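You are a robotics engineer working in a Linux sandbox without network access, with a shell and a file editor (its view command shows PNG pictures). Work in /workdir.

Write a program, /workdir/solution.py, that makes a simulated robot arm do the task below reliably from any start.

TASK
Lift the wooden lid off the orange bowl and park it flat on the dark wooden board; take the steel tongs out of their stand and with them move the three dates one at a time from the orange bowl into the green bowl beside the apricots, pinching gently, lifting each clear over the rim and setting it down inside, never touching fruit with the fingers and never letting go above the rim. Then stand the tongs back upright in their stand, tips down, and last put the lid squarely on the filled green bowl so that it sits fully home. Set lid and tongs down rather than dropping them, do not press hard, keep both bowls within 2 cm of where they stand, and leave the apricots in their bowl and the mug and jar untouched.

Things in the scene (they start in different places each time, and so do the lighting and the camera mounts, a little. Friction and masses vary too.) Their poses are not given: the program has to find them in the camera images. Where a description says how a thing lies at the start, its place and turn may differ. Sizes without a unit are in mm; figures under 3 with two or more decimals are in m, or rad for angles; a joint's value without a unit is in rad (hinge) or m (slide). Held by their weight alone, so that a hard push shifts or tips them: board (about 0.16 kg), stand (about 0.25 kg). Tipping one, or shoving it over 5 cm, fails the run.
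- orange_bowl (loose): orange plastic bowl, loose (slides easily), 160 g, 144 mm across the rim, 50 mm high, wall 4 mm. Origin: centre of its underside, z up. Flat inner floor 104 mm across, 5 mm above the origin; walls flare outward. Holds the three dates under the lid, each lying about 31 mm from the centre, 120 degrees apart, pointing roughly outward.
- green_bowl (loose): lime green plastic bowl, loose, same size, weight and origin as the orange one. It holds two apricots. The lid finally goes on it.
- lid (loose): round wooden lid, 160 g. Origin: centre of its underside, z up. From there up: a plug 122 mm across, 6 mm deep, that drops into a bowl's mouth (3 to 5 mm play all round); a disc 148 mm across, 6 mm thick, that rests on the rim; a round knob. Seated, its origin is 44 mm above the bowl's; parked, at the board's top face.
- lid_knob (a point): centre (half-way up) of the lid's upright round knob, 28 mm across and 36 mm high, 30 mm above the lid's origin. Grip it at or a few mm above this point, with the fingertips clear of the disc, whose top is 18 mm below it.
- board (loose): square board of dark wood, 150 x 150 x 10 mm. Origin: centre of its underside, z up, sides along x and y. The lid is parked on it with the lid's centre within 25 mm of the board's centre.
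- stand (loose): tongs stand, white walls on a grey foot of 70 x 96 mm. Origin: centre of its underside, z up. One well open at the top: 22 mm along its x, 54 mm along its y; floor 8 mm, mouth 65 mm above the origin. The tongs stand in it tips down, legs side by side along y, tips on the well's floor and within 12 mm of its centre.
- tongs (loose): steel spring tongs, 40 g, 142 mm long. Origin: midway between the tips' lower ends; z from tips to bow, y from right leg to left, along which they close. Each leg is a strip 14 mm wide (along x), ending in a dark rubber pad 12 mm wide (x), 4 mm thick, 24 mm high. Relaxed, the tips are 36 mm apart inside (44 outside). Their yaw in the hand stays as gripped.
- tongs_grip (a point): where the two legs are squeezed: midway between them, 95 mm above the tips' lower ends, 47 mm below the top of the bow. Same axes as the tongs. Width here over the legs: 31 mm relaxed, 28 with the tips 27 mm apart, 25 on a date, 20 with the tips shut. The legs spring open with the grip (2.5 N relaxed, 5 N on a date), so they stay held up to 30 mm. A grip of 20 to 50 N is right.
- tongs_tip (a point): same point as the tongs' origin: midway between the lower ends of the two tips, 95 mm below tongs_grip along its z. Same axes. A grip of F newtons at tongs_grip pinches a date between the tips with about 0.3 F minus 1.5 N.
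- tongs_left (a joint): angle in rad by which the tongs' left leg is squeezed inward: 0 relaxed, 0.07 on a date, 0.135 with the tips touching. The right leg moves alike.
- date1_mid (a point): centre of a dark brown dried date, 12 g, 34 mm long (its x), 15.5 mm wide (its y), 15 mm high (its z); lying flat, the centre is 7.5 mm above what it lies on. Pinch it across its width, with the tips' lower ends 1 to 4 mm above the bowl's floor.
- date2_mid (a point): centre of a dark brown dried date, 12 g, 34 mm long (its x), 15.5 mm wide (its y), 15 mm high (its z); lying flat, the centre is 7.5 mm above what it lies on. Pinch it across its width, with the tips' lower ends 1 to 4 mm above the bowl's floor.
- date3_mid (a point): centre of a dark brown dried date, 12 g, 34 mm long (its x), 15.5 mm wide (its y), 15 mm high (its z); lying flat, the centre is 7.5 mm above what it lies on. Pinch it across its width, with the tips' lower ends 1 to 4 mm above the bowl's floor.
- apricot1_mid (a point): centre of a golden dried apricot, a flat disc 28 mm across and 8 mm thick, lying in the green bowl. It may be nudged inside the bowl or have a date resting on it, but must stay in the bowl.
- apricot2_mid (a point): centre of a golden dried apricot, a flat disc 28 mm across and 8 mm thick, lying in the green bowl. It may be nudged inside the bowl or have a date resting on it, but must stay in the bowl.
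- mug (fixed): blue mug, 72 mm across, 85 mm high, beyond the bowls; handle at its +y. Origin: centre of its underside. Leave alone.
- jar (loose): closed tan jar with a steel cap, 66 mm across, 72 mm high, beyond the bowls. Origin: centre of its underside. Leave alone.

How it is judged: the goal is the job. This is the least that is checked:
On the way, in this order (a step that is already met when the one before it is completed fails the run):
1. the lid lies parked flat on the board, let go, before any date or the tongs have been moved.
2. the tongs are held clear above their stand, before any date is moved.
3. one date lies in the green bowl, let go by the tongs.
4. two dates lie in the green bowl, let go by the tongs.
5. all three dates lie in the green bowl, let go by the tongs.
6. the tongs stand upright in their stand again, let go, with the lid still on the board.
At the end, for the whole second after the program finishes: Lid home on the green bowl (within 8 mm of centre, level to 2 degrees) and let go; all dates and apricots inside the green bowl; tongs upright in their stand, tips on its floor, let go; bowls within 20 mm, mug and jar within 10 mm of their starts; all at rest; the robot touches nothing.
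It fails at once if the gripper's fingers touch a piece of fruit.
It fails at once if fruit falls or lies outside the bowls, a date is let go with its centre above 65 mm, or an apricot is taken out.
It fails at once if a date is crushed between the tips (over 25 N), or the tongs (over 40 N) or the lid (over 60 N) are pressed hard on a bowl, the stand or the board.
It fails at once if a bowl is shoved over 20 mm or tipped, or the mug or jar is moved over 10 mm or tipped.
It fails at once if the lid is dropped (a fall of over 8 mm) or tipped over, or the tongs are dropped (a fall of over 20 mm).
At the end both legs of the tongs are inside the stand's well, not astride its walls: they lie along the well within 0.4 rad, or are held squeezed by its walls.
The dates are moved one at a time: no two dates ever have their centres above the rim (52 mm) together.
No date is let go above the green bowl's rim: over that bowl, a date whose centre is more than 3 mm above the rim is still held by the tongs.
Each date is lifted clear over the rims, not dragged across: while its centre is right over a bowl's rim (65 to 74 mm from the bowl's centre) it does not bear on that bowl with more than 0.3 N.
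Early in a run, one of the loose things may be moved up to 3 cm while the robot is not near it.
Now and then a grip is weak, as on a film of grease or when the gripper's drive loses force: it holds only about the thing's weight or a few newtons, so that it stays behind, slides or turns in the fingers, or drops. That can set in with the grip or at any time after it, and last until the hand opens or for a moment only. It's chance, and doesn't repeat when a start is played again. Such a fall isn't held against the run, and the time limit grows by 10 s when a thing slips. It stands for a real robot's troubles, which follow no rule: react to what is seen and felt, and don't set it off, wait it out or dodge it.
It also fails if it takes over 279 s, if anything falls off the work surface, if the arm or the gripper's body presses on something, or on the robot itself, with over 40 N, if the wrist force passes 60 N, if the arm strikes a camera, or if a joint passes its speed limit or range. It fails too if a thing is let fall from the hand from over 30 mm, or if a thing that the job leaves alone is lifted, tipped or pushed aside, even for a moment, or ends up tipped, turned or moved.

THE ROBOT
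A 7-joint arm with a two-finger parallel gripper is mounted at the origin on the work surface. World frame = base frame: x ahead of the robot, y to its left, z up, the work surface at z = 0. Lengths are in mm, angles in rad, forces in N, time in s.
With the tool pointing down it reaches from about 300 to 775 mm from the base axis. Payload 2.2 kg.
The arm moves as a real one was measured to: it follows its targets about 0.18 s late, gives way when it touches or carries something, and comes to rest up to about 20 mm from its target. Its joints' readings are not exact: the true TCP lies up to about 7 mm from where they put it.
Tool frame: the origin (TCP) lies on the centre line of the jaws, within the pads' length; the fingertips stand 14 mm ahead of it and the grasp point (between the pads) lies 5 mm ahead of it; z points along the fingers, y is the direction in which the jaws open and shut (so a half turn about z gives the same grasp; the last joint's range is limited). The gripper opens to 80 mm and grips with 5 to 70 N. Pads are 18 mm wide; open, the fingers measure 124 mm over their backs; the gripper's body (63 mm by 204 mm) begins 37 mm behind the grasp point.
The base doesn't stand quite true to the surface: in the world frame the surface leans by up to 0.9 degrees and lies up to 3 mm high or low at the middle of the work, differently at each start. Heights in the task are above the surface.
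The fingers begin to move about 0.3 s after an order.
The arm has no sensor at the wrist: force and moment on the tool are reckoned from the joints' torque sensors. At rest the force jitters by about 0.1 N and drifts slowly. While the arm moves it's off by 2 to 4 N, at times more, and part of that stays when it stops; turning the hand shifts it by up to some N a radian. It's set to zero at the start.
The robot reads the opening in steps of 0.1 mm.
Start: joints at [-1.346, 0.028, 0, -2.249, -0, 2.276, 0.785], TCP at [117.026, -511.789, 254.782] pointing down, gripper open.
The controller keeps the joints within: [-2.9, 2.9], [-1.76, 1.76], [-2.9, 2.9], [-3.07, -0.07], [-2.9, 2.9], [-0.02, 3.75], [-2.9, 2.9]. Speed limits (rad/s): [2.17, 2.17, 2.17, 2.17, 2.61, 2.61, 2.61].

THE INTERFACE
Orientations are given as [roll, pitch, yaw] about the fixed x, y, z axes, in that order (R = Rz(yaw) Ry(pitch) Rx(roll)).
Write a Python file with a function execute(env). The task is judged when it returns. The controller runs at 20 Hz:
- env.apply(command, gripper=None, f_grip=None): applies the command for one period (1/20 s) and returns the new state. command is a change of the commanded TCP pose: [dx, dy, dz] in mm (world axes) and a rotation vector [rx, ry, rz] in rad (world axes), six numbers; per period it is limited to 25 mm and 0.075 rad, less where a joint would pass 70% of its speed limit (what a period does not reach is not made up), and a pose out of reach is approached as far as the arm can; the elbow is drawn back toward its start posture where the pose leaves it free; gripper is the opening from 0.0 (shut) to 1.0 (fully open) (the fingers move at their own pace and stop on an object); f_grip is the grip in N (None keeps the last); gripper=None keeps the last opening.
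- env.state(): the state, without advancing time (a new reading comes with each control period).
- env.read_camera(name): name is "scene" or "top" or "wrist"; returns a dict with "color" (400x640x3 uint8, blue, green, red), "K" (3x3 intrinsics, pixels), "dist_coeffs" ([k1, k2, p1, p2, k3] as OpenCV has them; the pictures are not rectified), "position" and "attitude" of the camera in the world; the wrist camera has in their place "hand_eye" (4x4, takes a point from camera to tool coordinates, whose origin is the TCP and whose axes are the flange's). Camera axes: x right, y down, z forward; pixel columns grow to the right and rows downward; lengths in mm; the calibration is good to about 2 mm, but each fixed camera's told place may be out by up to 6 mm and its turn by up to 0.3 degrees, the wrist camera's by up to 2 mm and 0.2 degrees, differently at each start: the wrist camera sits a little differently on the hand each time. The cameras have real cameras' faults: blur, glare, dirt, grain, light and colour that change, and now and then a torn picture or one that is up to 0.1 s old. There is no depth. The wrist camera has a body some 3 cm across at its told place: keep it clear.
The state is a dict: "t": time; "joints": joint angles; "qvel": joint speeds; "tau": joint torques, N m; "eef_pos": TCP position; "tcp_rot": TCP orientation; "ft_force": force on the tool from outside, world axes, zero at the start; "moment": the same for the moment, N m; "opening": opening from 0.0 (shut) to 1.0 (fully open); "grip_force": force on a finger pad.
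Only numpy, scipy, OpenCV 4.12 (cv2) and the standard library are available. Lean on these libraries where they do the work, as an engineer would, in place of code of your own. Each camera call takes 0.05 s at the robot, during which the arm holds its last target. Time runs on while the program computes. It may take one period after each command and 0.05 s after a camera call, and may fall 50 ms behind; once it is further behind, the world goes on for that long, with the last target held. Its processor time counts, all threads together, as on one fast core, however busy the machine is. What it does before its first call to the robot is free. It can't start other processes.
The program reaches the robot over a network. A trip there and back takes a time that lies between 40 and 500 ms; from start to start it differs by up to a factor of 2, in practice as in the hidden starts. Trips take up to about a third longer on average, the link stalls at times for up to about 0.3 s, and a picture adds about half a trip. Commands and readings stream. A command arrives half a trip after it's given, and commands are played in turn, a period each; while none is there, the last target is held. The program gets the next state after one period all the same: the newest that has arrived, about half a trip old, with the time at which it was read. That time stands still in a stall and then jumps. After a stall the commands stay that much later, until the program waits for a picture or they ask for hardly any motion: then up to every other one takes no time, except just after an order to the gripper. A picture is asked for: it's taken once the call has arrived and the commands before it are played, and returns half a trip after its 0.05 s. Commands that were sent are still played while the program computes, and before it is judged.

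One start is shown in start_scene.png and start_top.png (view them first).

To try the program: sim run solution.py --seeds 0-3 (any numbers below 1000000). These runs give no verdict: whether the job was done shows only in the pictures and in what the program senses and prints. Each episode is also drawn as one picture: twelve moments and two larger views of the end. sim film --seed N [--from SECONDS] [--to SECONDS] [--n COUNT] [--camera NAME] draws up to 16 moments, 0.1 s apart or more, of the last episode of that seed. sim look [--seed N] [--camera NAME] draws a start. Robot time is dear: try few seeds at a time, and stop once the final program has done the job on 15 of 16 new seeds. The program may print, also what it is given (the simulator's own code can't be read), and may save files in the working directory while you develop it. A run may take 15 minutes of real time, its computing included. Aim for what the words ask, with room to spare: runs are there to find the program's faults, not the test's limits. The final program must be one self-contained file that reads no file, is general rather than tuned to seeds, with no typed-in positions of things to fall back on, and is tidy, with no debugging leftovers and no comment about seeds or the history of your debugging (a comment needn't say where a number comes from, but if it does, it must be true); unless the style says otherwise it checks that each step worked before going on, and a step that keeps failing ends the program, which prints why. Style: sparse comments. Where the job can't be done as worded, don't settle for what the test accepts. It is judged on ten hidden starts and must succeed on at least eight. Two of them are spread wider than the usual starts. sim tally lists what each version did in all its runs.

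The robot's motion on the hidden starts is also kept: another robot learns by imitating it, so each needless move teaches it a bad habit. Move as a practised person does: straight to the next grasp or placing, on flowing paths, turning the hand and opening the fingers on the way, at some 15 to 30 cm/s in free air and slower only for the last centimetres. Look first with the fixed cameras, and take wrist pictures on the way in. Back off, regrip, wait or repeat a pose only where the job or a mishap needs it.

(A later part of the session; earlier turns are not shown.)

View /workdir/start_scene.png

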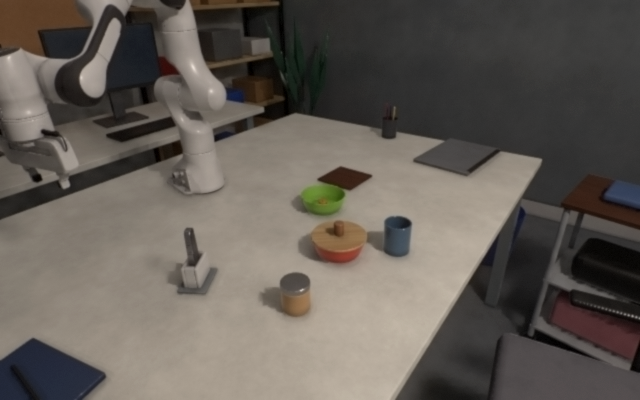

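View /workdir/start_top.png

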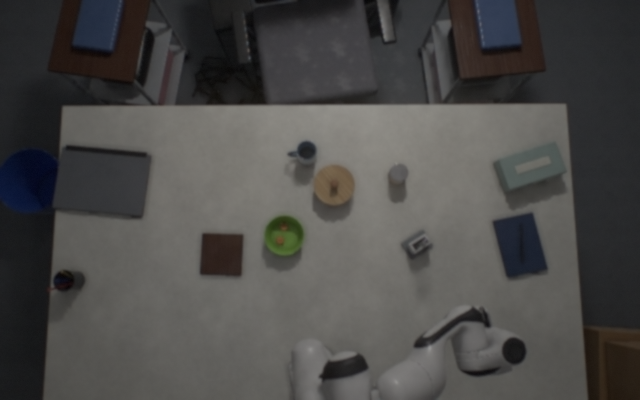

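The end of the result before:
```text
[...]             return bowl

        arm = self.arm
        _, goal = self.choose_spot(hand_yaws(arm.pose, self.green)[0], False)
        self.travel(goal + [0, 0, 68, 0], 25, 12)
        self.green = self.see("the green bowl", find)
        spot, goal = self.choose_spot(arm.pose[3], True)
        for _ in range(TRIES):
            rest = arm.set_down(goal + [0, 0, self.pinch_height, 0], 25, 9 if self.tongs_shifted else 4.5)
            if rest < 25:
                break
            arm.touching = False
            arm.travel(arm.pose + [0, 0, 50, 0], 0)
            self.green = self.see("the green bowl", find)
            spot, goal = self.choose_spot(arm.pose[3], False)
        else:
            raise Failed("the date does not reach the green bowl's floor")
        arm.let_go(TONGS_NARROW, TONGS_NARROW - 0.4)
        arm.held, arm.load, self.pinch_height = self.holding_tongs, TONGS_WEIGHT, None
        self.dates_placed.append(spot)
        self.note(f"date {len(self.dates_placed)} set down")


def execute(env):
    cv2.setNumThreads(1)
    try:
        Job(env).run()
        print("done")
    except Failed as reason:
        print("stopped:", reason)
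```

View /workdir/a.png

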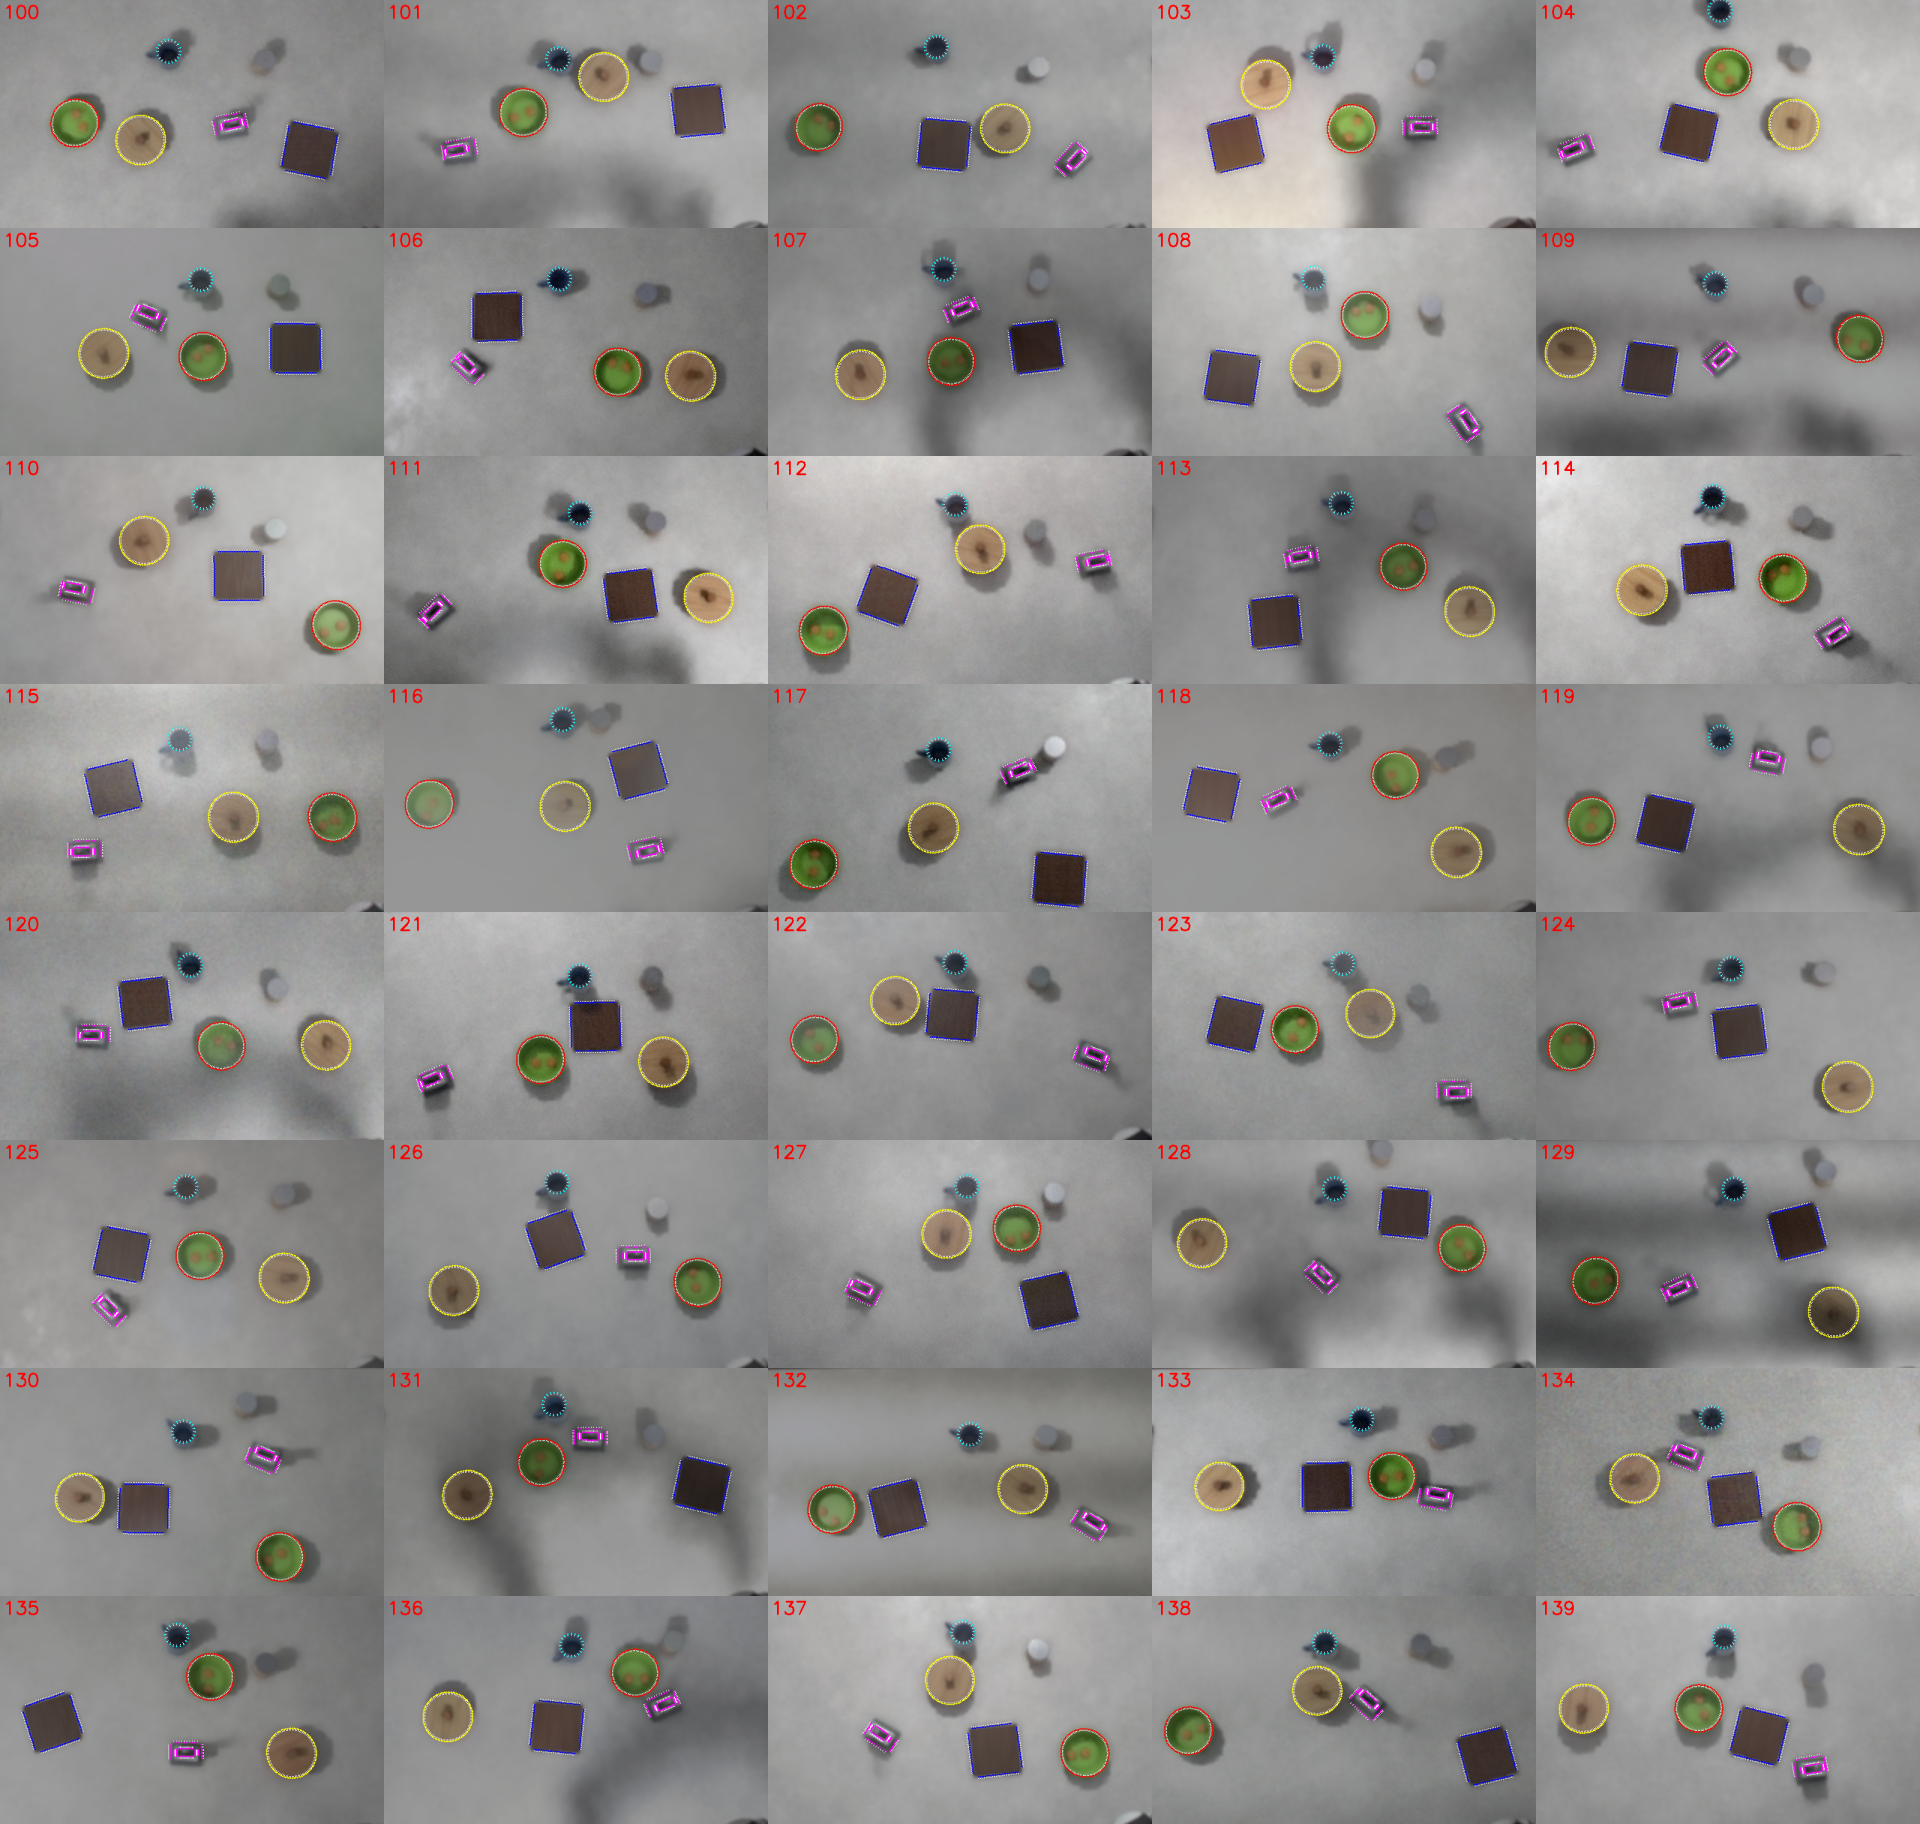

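```bash
cd /workdir && wc -l solution.py && cat -n solution.py | sed -n 1,520p
```

```bash
cd /workdir && cat -n solution.py | sed -n '521,$p'
```

```text
1189 solution.py
     1	"""Moves three dates from the orange bowl to the green one with tongs, then puts the lid on the green bowl.
     2	
     3	Lengths are in mm. A pose is [x, y, z] or [x, y, z, yaw] in the world frame.
     4	"""
     5	from collections import deque
     6	
     7	import cv2
     8	import numpy as np
     9	from scipy.signal import fftconvolve
    10	from scipy.spatial.distance import cdist
    11	from scipy.spatial.transform import Rotation
    12	
    13	
    14	class Failed(Exception):
    15	    """The job cannot go on."""
    16	
    17	
    18	class Slipped(Exception):
    19	    """What the hand held is no longer held."""
    20	
    21	    def __init__(self, place):
    22	        super().__init__()
    23	        self.place = place
    24	
    25	
    26	# ---------------------------------------------------------------------------------------------------- arm
    27	
    28	DT = 0.05
    29	LINKS = [(0, 333, 0), (0, 0, -1), (0, 316, 1), (82.5, 0, 1), (-82.5, 384, -1), (0, 0, 1), (88, 205.6, 1)]
    30	START_JOINTS = np.array([-1.346, 0.028, 0, -2.249, 0, 2.276, 0.785])
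    31	START_TCP = np.array([117.026, -511.789, 254.782])
    32	READING_ERROR = np.array([0, 0, 0, 0, 0.02, -0.007, 0])
    33	FLANGE = 98.6
    34	FULL_OPENING = 80.0
    35	
    36	# The arm acts as springs and dampers, in joint and flange space, working against dry friction (SI units).
    37	JOINT_K = np.diag([40, 30, 50, 25, 35, 25, 10.0])
    38	JOINT_D = np.diag([4.4, 5.7, 5.1, 5.4, 2.8, 2.2, 1.0])
    39	FLANGE_K = np.diag([400, 400, 400, 15, 15, 15.0])
    40	FLANGE_D = np.diag([37, 37, 37, 2, 2, 2.0])
    41	FRICTION = np.array([0.72, 1.19, 0.74, 0.99, 0.86, 0.58, 0.52])
    42	TORQUE_BIAS = np.array([-0.28, -0.30, -0.14, -0.11, 0.03, -0.19, -0.05])
    43	HAND_WEIGHT = 2.75
    44	MOVING_MASS = 5.5
    45	ELBOW_PULL = 0.037 * np.array([0, 0, 1, 0, 1, 0, 0])
    46	TRIM_DEADBAND = np.repeat([0.3, 0.003], 3)
    47	TRIM_LIMIT = np.repeat([8, 0.03], 3)
    48	
    49	
    50	def kinematics(q):
    51	    """TCP position, TCP rotation and Jacobian (m, rad)."""
    52	    rot, pos, axes, origins = np.eye(3), np.zeros(3), [], []
    53	    for (a, d, s), angle in zip(LINKS, q - np.array([0, 0, 0, 0, 0, 0, np.pi / 4])):
    54	        c, ca, sa = 1 - abs(s), np.cos(angle), np.sin(angle)
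    55	        pos = pos + rot @ [a, -s * d, c * d]
    56	        rot = rot @ np.array([[ca, -sa, 0], [sa * c, ca * c, -s], [sa * s, ca * s, c]])
    57	        axes.append(rot[:, 2])
    58	        origins.append(pos)
    59	    axes = np.array(axes)
    60	    return pos, rot, np.vstack([np.cross(axes, pos - np.array(origins)).T / 1000, axes.T])
    61	
    62	
    63	def joint_step(q, pos, rot):
    64	    at, facing, jac = kinematics(q)
    65	    return np.linalg.pinv(jac) @ np.r_[(pos - at) / 1000, rotvec(rot @ facing.T)]
    66	
    67	
    68	def tool_pose(state):
    69	    return kinematics(state["joints"] + READING_ERROR)[:2]
    70	
    71	
    72	def rotvec(rot):
    73	    return Rotation.from_matrix(rot).as_rotvec()
    74	
    75	
    76	def rotation(vec):
    77	    return Rotation.from_rotvec(vec).as_matrix()
    78	
    79	
    80	def pointing_down(yaw):
    81	    c, s = np.cos(yaw), np.sin(yaw)
    82	    return np.array([[c, s, 0], [s, -c, 0], [0, 0, -1.0]])
    83	
    84	
    85	def wrap(angle, period=2 * np.pi):
    86	    return (angle + period / 2) % period - period / 2
    87	
    88	
    89	def azimuth(pos):
    90	    return np.arctan2(pos[1], pos[0])
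    91	
    92	
    93	def progress(length, speed, ramp=0.6):
    94	    """Share of a move done after each period: smooth speeding up, cruise, smooth slowing down."""
    95	    ramp = np.clip(1.2 * np.sqrt(length / speed * ramp), 0.25, ramp)
    96	    bell = np.hanning(round(ramp / DT) + 2)[1:-1]
    97	    done = np.cumsum(np.convolve(np.ones(max(len(bell), int(np.ceil(length / speed / DT)))), bell))
    98	    return done / done[-1]
    99	
   100	
   101	def overlay(*parts):
   102	    """Sums moves given as (first period, offset after each period) into one list of offsets."""
   103	    first = min(start for start, _ in parts)
   104	    ticks = np.arange(first, max(start + len(offsets) for start, offsets in parts))
   105	    return sum(np.vstack([np.zeros(4), offsets])[np.clip(ticks - start + 1, 0, len(offsets))]
   106	               for start, offsets in parts)
   107	
   108	
   109	def vertical(change, speed):
   110	    return np.outer(progress(abs(change), speed), [0, 0, change, 0])
   111	
   112	
   113	class Arm:
   114	    """Streams poses of a work point fixed in the hand, making up for the arm's friction, lag and sag."""
   115	
   116	    def __init__(self, env):
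   117	        self.env, self.state = env, env.state()
   118	        self.q_sent, self.q = START_JOINTS.copy(), START_JOINTS + READING_ERROR
   119	        self.sent_pos, self.sent_rot = START_TCP.copy(), pointing_down(START_JOINTS[0])
   120	        self.pose = np.r_[kinematics(self.q)[0], START_JOINTS[0]]
   121	        self.recent = deque([self.pose] * 14, maxlen=14)
   122	        self.point, self.drag, self.trim, self.velocity = np.zeros(3), np.zeros(7), np.zeros(6), np.zeros(3)
   123	        self.load, self.touching = 0.0, False
   124	        self.order, self.held = (None, None), None
   125	        self.readings = deque([self.state] * 4, maxlen=4)
   126	
   127	    @property
   128	    def opening(self):
   129	        return FULL_OPENING * self.state["opening"]
   130	
   131	    def where(self):
   132	        pos, rot = tool_pose(self.state)
   133	        return pos + rot @ self.point
   134	
   135	    def work_with(self, point):
   136	        shift = np.r_[pointing_down(self.pose[3]) @ (point - self.point), 0]
   137	        self.point, self.pose = np.array(point, float), self.pose + shift
   138	        self.recent.extend([pose + shift for pose in self.recent])
   139	
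   140	    def fingers(self, opening, force=None):
   141	        self.order = (opening / FULL_OPENING, force)
   142	
   143	    def look(self, camera="wrist"):
   144	        """Takes a picture. As it may be a little old, it is taken again if the hand was still moving."""
   145	        for _ in range(3):
   146	            shot = self.env.read_camera(camera)
   147	            self.state = self.env.state()
   148	            if np.linalg.norm(kinematics(self.state["joints"])[2][:3] @ self.state["qvel"]) < 0.012:
   149	                break
   150	            self.hold(2)
   151	        return View(shot, self.state)
   152	
   153	    def update_trim(self):
   154	        # The link's delay varies, so the error is taken against the nearest of the recent poses.
   155	        past = np.array(self.recent)
   156	        here, rot = self.where(), tool_pose(self.state)[1]
   157	        blend = np.linspace(0, 1, 4, endpoint=False)[:, None, None]
   158	        poses = (past[:-3] * (1 - blend) + past[1:-2] * blend).reshape(-1, 4)
   159	        pose = poses[np.argmin(((poses[:, :3] - here) ** 2).sum(1) + (40 * wrap(poses[:, 3] - azimuth(rot[:, 0]))) ** 2)]
   160	        error = np.r_[pose[:3] - here, rotvec(pointing_down(pose[3]) @ rot.T)]
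   161	        error -= np.clip(error, -TRIM_DEADBAND, TRIM_DEADBAND)
   162	        speed = np.linalg.norm((past[-1] - past[-9]) * [1, 1, 1, 60]) / (8 * DT)
   163	        calm = np.clip(1.5 - speed / 80, 0, 1)
   164	        self.trim = np.clip(self.trim + 0.06 * calm * error - 0.05 * (1 - calm) * self.trim, -TRIM_LIMIT, TRIM_LIMIT)
   165	
   166	    def joint_target(self, pos, rot):
   167	        """Advances the model arm to a TCP pose, and returns the joint target that would pull the arm there."""
   168	        _, facing, jac = kinematics(self.q)
   169	        move = joint_step(self.q, pos, rot)
   170	        flange = np.vstack([jac[:3] - np.cross(jac[3:].T, FLANGE / 1000 * facing[:, 2]).T, jac[3:]])
   171	        give = np.linalg.inv(JOINT_K + flange.T @ FLANGE_K @ flange)
   172	        damping = 0.5 * (JOINT_D + flange.T @ FLANGE_D @ flange) / DT
   173	        velocity = jac[:3] @ move / DT
   174	        force = MOVING_MASS * (velocity - self.velocity) / DT + [0, 0, HAND_WEIGHT + self.load]
   175	        self.velocity = velocity
   176	
   177	        # The elbow's swing is not commanded. The one that balances the springs tells each joint's direction.
   178	        null = np.linalg.svd(jac)[2][-1]
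   179	        pull = null * (null @ (ELBOW_PULL * (START_JOINTS - self.q_sent)))
   180	        self.q_sent = self.q_sent + pull
   181	        moves = move + pull + np.outer(np.sinh(np.linspace(-6, 6, 121)) * 1e-4, null)
   182	        drags = self.drag + np.clip(np.clip(self.drag + moves / 0.0007, -1, 1) - self.drag, -0.4, 0.4)
   183	        torques = TORQUE_BIAS + force @ jac[:3] + drags * FRICTION + moves @ damping
   184	        targets = self.q - READING_ERROR + moves + torques @ give
   185	        best = np.argmin(np.abs((targets - self.q_sent) @ null))
   186	        self.q, self.drag = self.q + moves[best], drags[best]
   187	        return targets[best]
   188	
   189	    def step(self, pose):
   190	        self.pose = np.array(pose, float)
   191	        self.recent.append(self.pose)
   192	        if not self.touching:
   193	            self.update_trim()
   194	        rot = rotation(self.trim[3:]) @ pointing_down(pose[3])
   195	        pos, rot, _ = kinematics(self.joint_target(pose[:3] + self.trim[:3] - rot @ self.point, rot))
   196	        shift, spin = pos - self.sent_pos, rotvec(rot @ self.sent_rot.T)
   197	        turn = joint_step(self.q_sent, pos, rot)
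   198	        share = 1 / max(1, np.linalg.norm(shift) / 24, np.linalg.norm(spin) / 0.072, np.abs(turn).max() / 0.068)
   199	        self.sent_pos, self.sent_rot = self.sent_pos + share * shift, rotation(share * spin) @ self.sent_rot
   200	        self.q_sent = self.q_sent + share * turn
   201	        self.q_sent += joint_step(self.q_sent, self.sent_pos, self.sent_rot)
   202	        self.state = self.env.apply(share * np.r_[shift, spin], *self.order)
   203	        self.order = (None, None)
   204	        if self.state["t"] > self.readings[-1]["t"]:
   205	            self.readings.append(self.state)
   206	
   207	    def follow(self, offsets):
   208	        """Plays a path from the present pose. Brakes and raises Slipped if the held check fails twice running."""
   209	        misses = 0
   210	        for pose in self.pose + offsets:
   211	            before = self.pose
   212	            self.step(pose)
   213	            misses = misses + 1 if self.held and not self.held() else 0
   214	            if misses == 2:
   215	                lost_at, stride = self.where(), self.pose - before
   216	                for share in np.linspace(0.9, 0, 8):
   217	                    self.step(self.pose + share * stride)
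   218	                self.held, self.touching = None, False
   219	                raise Slipped(lost_at)
   220	
   221	    def hold(self, periods):
   222	        self.follow(np.zeros((periods, 4)))
   223	
   224	    def wait_for(self, condition, periods):
   225	        for _ in range(periods):
   226	            if condition():
   227	                return True
   228	            self.hold(1)
   229	        return False
   230	
   231	    def fingers_stopped(self):
   232	        return FULL_OPENING * np.ptp([state["opening"] for state in self.readings][-3:]) < 0.35
   233	
   234	    def at_rest(self):
   235	        return np.ptp([state["eef_pos"][2] for state in self.readings]) < 0.3
   236	
   237	    def sideways(self, goal, speed):
   238	        change = (goal - self.pose) * [1, 1, 0, 1]
   239	        done = progress(max(np.linalg.norm(change[:2]), abs(change[3]) * speed / 0.95), speed)
   240	        offsets = np.outer(done, change)
   241	        radii = np.linalg.norm((self.pose + offsets)[:, :2], axis=1)
   242	        bulge = min(400, radii[0], radii[-1]) - radii.min()
   243	        if bulge > 0:
   244	            outward = (self.pose + offsets[radii.argmin()])[:2] / radii.min()
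   245	            offsets[:, :2] += np.outer(4 * done * (1 - done), bulge * outward)
   246	        return offsets
   247	
   248	    def travel(self, goal, clear, slack=8.0):
   249	        """One flowing move up, across and down, at least `clear` high when over `slack` from either end."""
   250	        goal = np.array(goal, float)
   251	        across, start = self.sideways(goal, 290), self.pose[2]
   252	        gone = np.linalg.norm(across[:, :2], axis=1)
   253	        left = np.linalg.norm(across[:, :2] - across[-1, :2], axis=1)
   254	        if gone[-1] < 2 * slack or min(start, goal[2]) >= clear:
   255	            change = goal[2] - start
   256	            parts = [(0, vertical(change, min(200, abs(change) / max(len(across) * DT - 0.6, DT) + 0.01)))]
   257	        else:
   258	            top = max(start, goal[2]) if max(start, goal[2]) >= clear + 5 else clear + 14
   259	            rise, fall = vertical(top - start, 230), vertical(goal[2] - top, 200)
   260	            parts = []
   261	            if top > start:
   262	                parts.append((np.argmax(gone > slack) - np.argmax(start + rise[:, 2] >= clear), rise))
   263	            if top > goal[2]:
   264	                parts.append((np.argmax(left < slack) - np.sum(top + fall[:, 2] >= clear), fall))
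   265	        self.follow(overlay((0, across), *parts))
   266	        self.hold(5)
   267	
   268	    def descent(self, goal, lined_up, speed):
   269	        """Path down to a pose, in line with it from `lined_up` above it."""
   270	        across, down = self.sideways(goal, 100), vertical(goal[2] - self.pose[2], speed)
   271	        arrives = np.argmax(np.linalg.norm((across - across[-1]) * [1, 1, 0, 30], axis=1) < 1.0)
   272	        passes = np.argmax(down[:, 2] - down[-1, 2] < lined_up)
   273	        return overlay((0, across), (max(0, arrives - passes), down))
   274	
   275	    def lower(self, goal, lined_up, grip=None):
   276	        """Descends to a pose. A grip is ordered ahead of arrival, because the fingers are slow to start."""
   277	        path = self.descent(np.array(goal, float), lined_up, 125)
   278	        self.follow(path[:-4])
   279	        if grip:
   280	            self.fingers(*grip)
   281	        self.follow(path[-4:] - path[-5])
   282	
   283	    def set_down(self, goal, lined_up, doubt=4.5):
   284	        """Lowers until the held thing stands, and returns how far above the goal that was.
   285	
   286	        The arm is soft, so aiming `doubt` below the goal presses with only a few newtons.
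   287	        """
   288	        goal = np.array(goal, float)
   289	        quick = self.descent(goal + [0, 0, doubt, 0], lined_up - doubt, 130)
   290	        path = overlay((0, quick), (len(quick) - 8, vertical(-2 * doubt, 15 + 2 * doubt)))
   291	        near = np.argmax(self.pose[2] + path[:, 2] < goal[2] + doubt + 4)
   292	        self.follow(path[:near])
   293	        self.touching = True
   294	        self.follow(path[near:] - path[near - 1])
   295	        for _ in range(6):
   296	            self.wait_for(self.at_rest, 25)
   297	            if self.where()[2] - self.pose[2] > 1.7:
   298	                return self.where()[2] - goal[2]
   299	            self.follow(vertical(-3, 15))
   300	        raise Failed("nothing to set down on")
   301	
   302	    def let_go(self, opening, clear_at):
   303	        self.held, self.load = None, 0.0
   304	        self.fingers(opening)
   305	        if self.touching:
   306	            self.follow(vertical(max(self.where()[2] - self.pose[2] - 1.5, 0.1), 15))
   307	        opened = self.wait_for(lambda: self.opening > clear_at, 40)
   308	        self.touching = False
   309	        if not opened:
   310	            raise Failed("the fingers do not open")
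   311	
   312	
   313	# ------------------------------------------------------------------------------------------------- vision
   314	
   315	def sample(image, uv):
   316	    flat = np.ascontiguousarray(uv, np.float32).reshape(-1, uv.shape[-2], 2)
   317	    out = cv2.remap(image, flat, None, cv2.INTER_LINEAR, borderMode=cv2.BORDER_REPLICATE)
   318	    return out.reshape(uv.shape[:-1] + image.shape[2:])
   319	
   320	
   321	def blur(image, sigma):
   322	    return cv2.GaussianBlur(image, (0, 0), sigma)
   323	
   324	
   325	def span(half, step):
   326	    return np.arange(-round(half / step), round(half / step) + 1) * step
   327	
   328	
   329	def yawed(points, yaw):
   330	    c, s = np.cos(yaw), np.sin(yaw)
   331	    return points @ np.array([[c, s, 0], [-s, c, 0], [0, 0, 1]])
   332	
   333	
   334	def box(hx, hy, low, high):
   335	    return np.array([[x, y, z] for x in (-hx, hx) for y in (-hy, hy) for z in (low, high)], float)
   336	
   337	
   338	def oval(points, yaw, half_length, half_width):
   339	    local = yawed(points, -yaw)
   340	    return np.hypot(local[..., 0] / half_length, local[..., 1] / half_width) < 1
   341	
   342	
   343	class View:
   344	    """One picture, scaled so that the table is white, with its camera's pose."""
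   345	
   346	    def __init__(self, shot, state):
   347	        self.K, self.dist = np.array(shot["K"], float), np.array(shot["dist_coeffs"], float)
   348	        image = shot["color"].astype(np.float32)
   349	        self.visible = np.zeros(image.shape[:2], np.uint8)
   350	        self.visible[4:-4, 4:-4] = 1
   351	        if "hand_eye" in shot:
   352	            mount = np.array(shot["hand_eye"])
   353	            self.tcp, self.tool = tool_pose(state)
   354	            self.rot, self.pos = self.tool @ mount[:3, :3], self.tcp + self.tool @ mount[:3, 3]
   355	            self.opening = FULL_OPENING * state["opening"]
   356	            for side in (-1, 1):
   357	                self.hide(self.in_world(box(10.5, 16, -30, 14) + [0, side * (self.opening / 2 + 14), 0]))
   358	            table = image[:300]
   359	        else:
   360	            self.rot, self.pos = Rotation.from_euler("xyz", shot["attitude"]).as_matrix(), np.array(shot["position"])
   361	            table = image[120:330, 130:480]
   362	        cells = cv2.resize(table, (32, 20), interpolation=cv2.INTER_AREA).reshape(-1, 3) + 1
   363	        self.image = image / np.median(cells[np.argsort(np.ptp(cells, axis=1) / cells.max(1))[:200]], 0)
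   364	        b, g, r = cv2.split(self.image)
   365	        self.grey, self.red, self.green = (b + g + r) / 3, r - (g + b) / 2, g - (r + b) / 2
   366	        self.shade = np.log(np.maximum(np.maximum(r, g), b) + 0.12)
   367	
   368	    def in_world(self, points):
   369	        return points @ self.tool.T + self.tcp
   370	
   371	    def in_hand(self, points):
   372	        return (points - self.tcp) @ self.tool
   373	
   374	    def project(self, points):
   375	        # Written out because cv2.projectPoints also builds a Jacobian, which is too slow for whole grids.
   376	        cam = (points - self.pos) @ self.rot
   377	        depth = np.maximum(cam[..., 2], 1.0)
   378	        x, y = cam[..., 0] / depth, cam[..., 1] / depth
   379	        k1, k2, p1, p2, k3 = self.dist
   380	        r = np.minimum(x * x + y * y, 1.3)
   381	        gain = 1 + r * (k1 + r * (k2 + r * k3))
   382	        u = x * gain + 2 * p1 * x * y + p2 * (r + 2 * x * x)
   383	        v = y * gain + 2 * p2 * x * y + p1 * (r + 2 * y * y)
   384	        return np.stack([self.K[0, 0] * u + self.K[0, 2], self.K[1, 1] * v + self.K[1, 2]], -1)
   385	
   386	    def ground(self, uv, z):
   387	        ray = self.rot @ np.r_[cv2.undistortPoints(np.array([[uv]], float), self.K, self.dist).ravel(), 1]
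   388	        return self.pos + ray * (z - self.pos[2]) / ray[2]
   389	
   390	    def hide(self, points):
   391	        pixels = np.round(self.project(points.reshape(-1, 3))).astype(np.int32)
   392	        cv2.fillConvexPoly(self.visible, cv2.convexHull(pixels), 0)
   393	
   394	    def edges(self, model, pose):
   395	        """Pixels of a model's edge points, and their normals toward the side that should be higher."""
   396	        ends = self.project(model(pose))
   397	        along = ends[:, 1] - ends[:, 0]
   398	        along /= np.linalg.norm(along, axis=1, keepdims=True) + 1e-9
   399	        return ends.mean(1), np.stack([along[:, 1], -along[:, 0]], 1)
   400	
   401	    def search(self, image, model, pose, spans, sigma, contrast):
   402	        """Best edge score and pose on a grid. spans maps three pose indices to offsets, the first two of position."""
   403	        smooth = blur(image, sigma)
   404	        gain = self.visible * np.float32(0.31 * sigma / contrast)
   405	        slope = cv2.merge([cv2.Sobel(smooth, -1, 1, 0) * gain, cv2.Sobel(smooth, -1, 0, 1) * gain])
   406	        (i, di), (j, dj), (k, dk) = spans.items()
   407	        grid = np.stack(np.meshgrid(di, dj), -1).reshape(-1, 2).astype(np.float32)
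   408	        axes, best = np.eye(len(pose)), (-1, pose)
   409	        for offset in dk:
   410	            centre = pose + offset * axes[k]
   411	            uv, normal = np.float32(self.edges(model, centre))
   412	            rates = np.float32([self.edges(model, centre + axes[a])[0] - uv for a in (i, j)])
   413	            found = sample(slope, uv + (grid @ rates.reshape(2, -1)).reshape(len(grid), -1, 2))
   414	            score = np.tanh(found[..., 0] * normal[:, 0] + found[..., 1] * normal[:, 1]).mean(1)
   415	            n = score.argmax()
   416	            if score[n] > best[0]:
   417	                best = score[n], centre + grid[n, 0] * axes[i] + grid[n, 1] * axes[j]
   418	        return best
   419	
   420	    def gaps(self, smooth, uv, normal, width, contrast):
   421	        """Distance from each model point to the picture's edge along its normal, and how clear that edge is."""
   422	        offsets = np.arange(-width - 1, width + 1.01, 0.5)
   423	        across = uv[:, None] + offsets[:, None] * normal[:, None]
   424	        profile = sum(sample(smooth, across + s * normal[:, None, ::-1] * [1, -1]) for s in (-1.5, 0, 1.5)) / 3
   425	        slope, offsets = (profile[:, 4:] - profile[:, :-4]) * (1.7 / contrast), offsets[2:-2]
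   426	        peak = (slope[:, 1:-1] >= slope[:, 2:]) & (slope[:, 1:-1] >= slope[:, :-2])
   427	        merit = peak * np.sqrt(np.maximum(slope[:, 1:-1], 0)) * np.exp(-0.7 * (offsets[1:-1] / width) ** 2)
   428	        n, rows = merit.argmax(1) + 1, np.arange(len(uv))
   429	        a, b, c = slope[rows, n - 1], slope[rows, n], slope[rows, n + 1]
   430	        gap = offsets[n] + 0.25 * np.clip((a - c) / np.minimum(a - 2 * b + c, -1e-6), -1, 1)
   431	        return gap, np.clip(2 * b - 0.5, 0, 1) * (merit.max(1) > 0)
   432	
   433	    def fit(self, image, model, pose, sigma, widths, contrast):
   434	        """Robust least-squares fit of a model's edges. Returns the share of them that agree, and the pose."""
   435	        smooth, sigma = blur(image, 0.9), np.array(sigma)
   436	        prior, pose, axes = np.array(pose, float), np.array(pose, float), np.eye(len(pose))
   437	        for width in widths:
   438	            uv, normal = self.edges(model, pose)
   439	            seen = sample(self.visible, uv)
   440	            gap, weight = self.gaps(smooth, uv, normal, width, contrast)
   441	            jac = np.stack([((self.edges(model, pose + d)[0] - uv) * normal).sum(1) for d in 0.01 * axes * sigma], 1) * 100
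   442	            change = np.zeros(len(pose))
   443	            for scale in np.geomspace(width, max(1.0, width / 4), 5):
   444	                w = seen * weight / (1 + ((gap - jac @ change) / scale) ** 2) ** 2
   445	                change = np.linalg.solve(jac.T @ (w[:, None] * jac) + axes, jac.T @ (w * gap) + (prior - pose) / sigma)
   446	            pose += change * sigma
   447	        return (seen * weight)[np.abs(gap - jac @ change) < 2].sum() / max(seen.sum(), len(uv) / 6), pose
   448	
   449	    def ovals(self, image, centre, reach, half_length, half_width, count):
   450	        """Poses and scores of the best bright ovals of a given size within reach of a point, at its height."""
   451	        step = 1.25
   452	        yaws = np.arange(24 if half_length > half_width else 1) * np.pi / 24
   453	        window = span(half_length + 4, step)
   454	        ticks = span(reach + window[-1], step)
   455	        grid = np.stack(np.meshgrid(ticks, ticks, [0], indexing="ij"), -1)[:, :, 0]
   456	        uv = self.project(centre + grid)
   457	        seen = np.float32(sample(self.visible, uv))
   458	        patch = np.stack(np.meshgrid(window, window, [0], indexing="ij"), -1)[:, :, 0]
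   459	        core, outer = (np.array([oval(patch, yaw, half_length + m, half_width + m) for yaw in yaws]) for m in (-0.5, 4))
   460	        kernels = np.float32([core, outer & ~core])
   461	        kernels /= kernels.sum((2, 3), keepdims=True)
   462	        total, shown = fftconvolve(np.array([sample(image, uv) * seen, seen])[:, None, None], kernels[None], "valid", (3, 4))
   463	        means = total / np.maximum(shown, 0.05)
   464	        scores = (means[0] - means[1]) * np.sqrt(shown.min(0).clip(0))
   465	        edge = len(window) // 2
   466	        grid = grid[edge:-edge, edge:-edge]
   467	        scores[:, np.linalg.norm(grid, axis=-1) > reach] = -1
   468	        found = []
   469	        for _ in range(count):
   470	            k, i, j = np.unravel_index(scores.argmax(), scores.shape)
   471	            found.append((np.r_[centre + grid[i, j], yaws[k]], scores[k, i, j]))
   472	            scores[:, oval(grid - grid[i, j], yaws[k], half_length + 9, half_width + 6)] = -1
   473	        return found
   474	
   475	
   476	# An edge model maps a pose to short segments; seen from above, the higher image value is on a segment's left.
   477	
   478	def line(a, b, n, trim=0.08):
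   479	    points = np.linspace(np.array(a, float), np.array(b, float), 101)[np.linspace(100 * trim, 100 - 100 * trim, n + 1).astype(int)]
   480	    return np.stack([points[:-1], points[1:]], 1)
   481	
   482	
   483	def outline(corners, n):
   484	    return np.concatenate([line(a, b, n) for a, b in zip(corners, corners[1:])])
   485	
   486	
   487	def circle(radius, z, n=96):
   488	    angles = np.linspace(0, 2 * np.pi, n, endpoint=False)[:, None] + [-0.01, 0.01]
   489	    return np.stack([radius * np.cos(angles), radius * np.sin(angles), np.full(angles.shape, z)], -1)
   490	
   491	
   492	def placed(*shapes):
   493	    shape = np.concatenate(shapes)
   494	    return lambda pose: yawed(shape, pose[3] if len(pose) > 3 else 0) + pose[:3]
   495	
   496	
   497	def both_sides(*shapes):
   498	    shape = np.concatenate(shapes)
   499	    return np.concatenate([shape, shape[:, ::-1] * [1, -1, 1]])
   500	
   501	
   502	LID = placed(circle(74, 12))
   503	RIM = placed(circle(72, 50))
   504	BOARD = placed(outline([(75, 75, 8), (75, -75, 8), (-75, -75, 8), (-75, 75, 8), (75, 75, 8)], 24))
   505	SHORT_WALLS = both_sides(line((-11, 27.3, 65), (11, 27.3, 65), 10), line((11, 36.2, 65), (-11, 36.2, 65), 10))
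   506	LONG_WALLS = np.concatenate([line((11.8, 27, 65), (11.8, -27, 65), 14), line((-11.8, -27, 65), (-11.8, 27, 65), 14)])
   507	STAND = placed(SHORT_WALLS, LONG_WALLS, outline([(-20, 48, 6), (35, 48, 4), (35, -48, 4), (-20, -48, 6)], 10))
   508	BOW = placed(both_sides(
   509	    outline([(-7, 0, 142), (-7, 9.4, 139.6), (-7, 13, 133), (7, 13, 133), (7, 15, 100)], 4),
   510	    outline([(7, 11, 133.5), (7, 8.2, 139), (7, 0, 141)], 4), line((-7, 11.9, 118), (-7, 13.6, 92), 4)))
   511	
   512	
   513	def stand_mouth(pose):
   514	    """The long walls' rounded edges look wider or narrower with the light; pose[4] takes that up."""
   515	    return yawed(np.concatenate([SHORT_WALLS, LONG_WALLS * [1 + pose[4], 1, 1]]), pose[3]) + pose[:3]
   516	
   517	
   518	# One leg of the held tongs, as (x, distance outward from the leg's middle, height above the tip).
   519	LEG = np.concatenate([line((6, -2, 0), (6, 2, 0), 5, 0.2), line((6, 2, 0), (6, 2, 24), 5),
   520	                      line((-6, -1.5, 24), (-6, -1.5, 0), 5), line((7, 0.6, 35), (7, 0.6, 72), 4),
```

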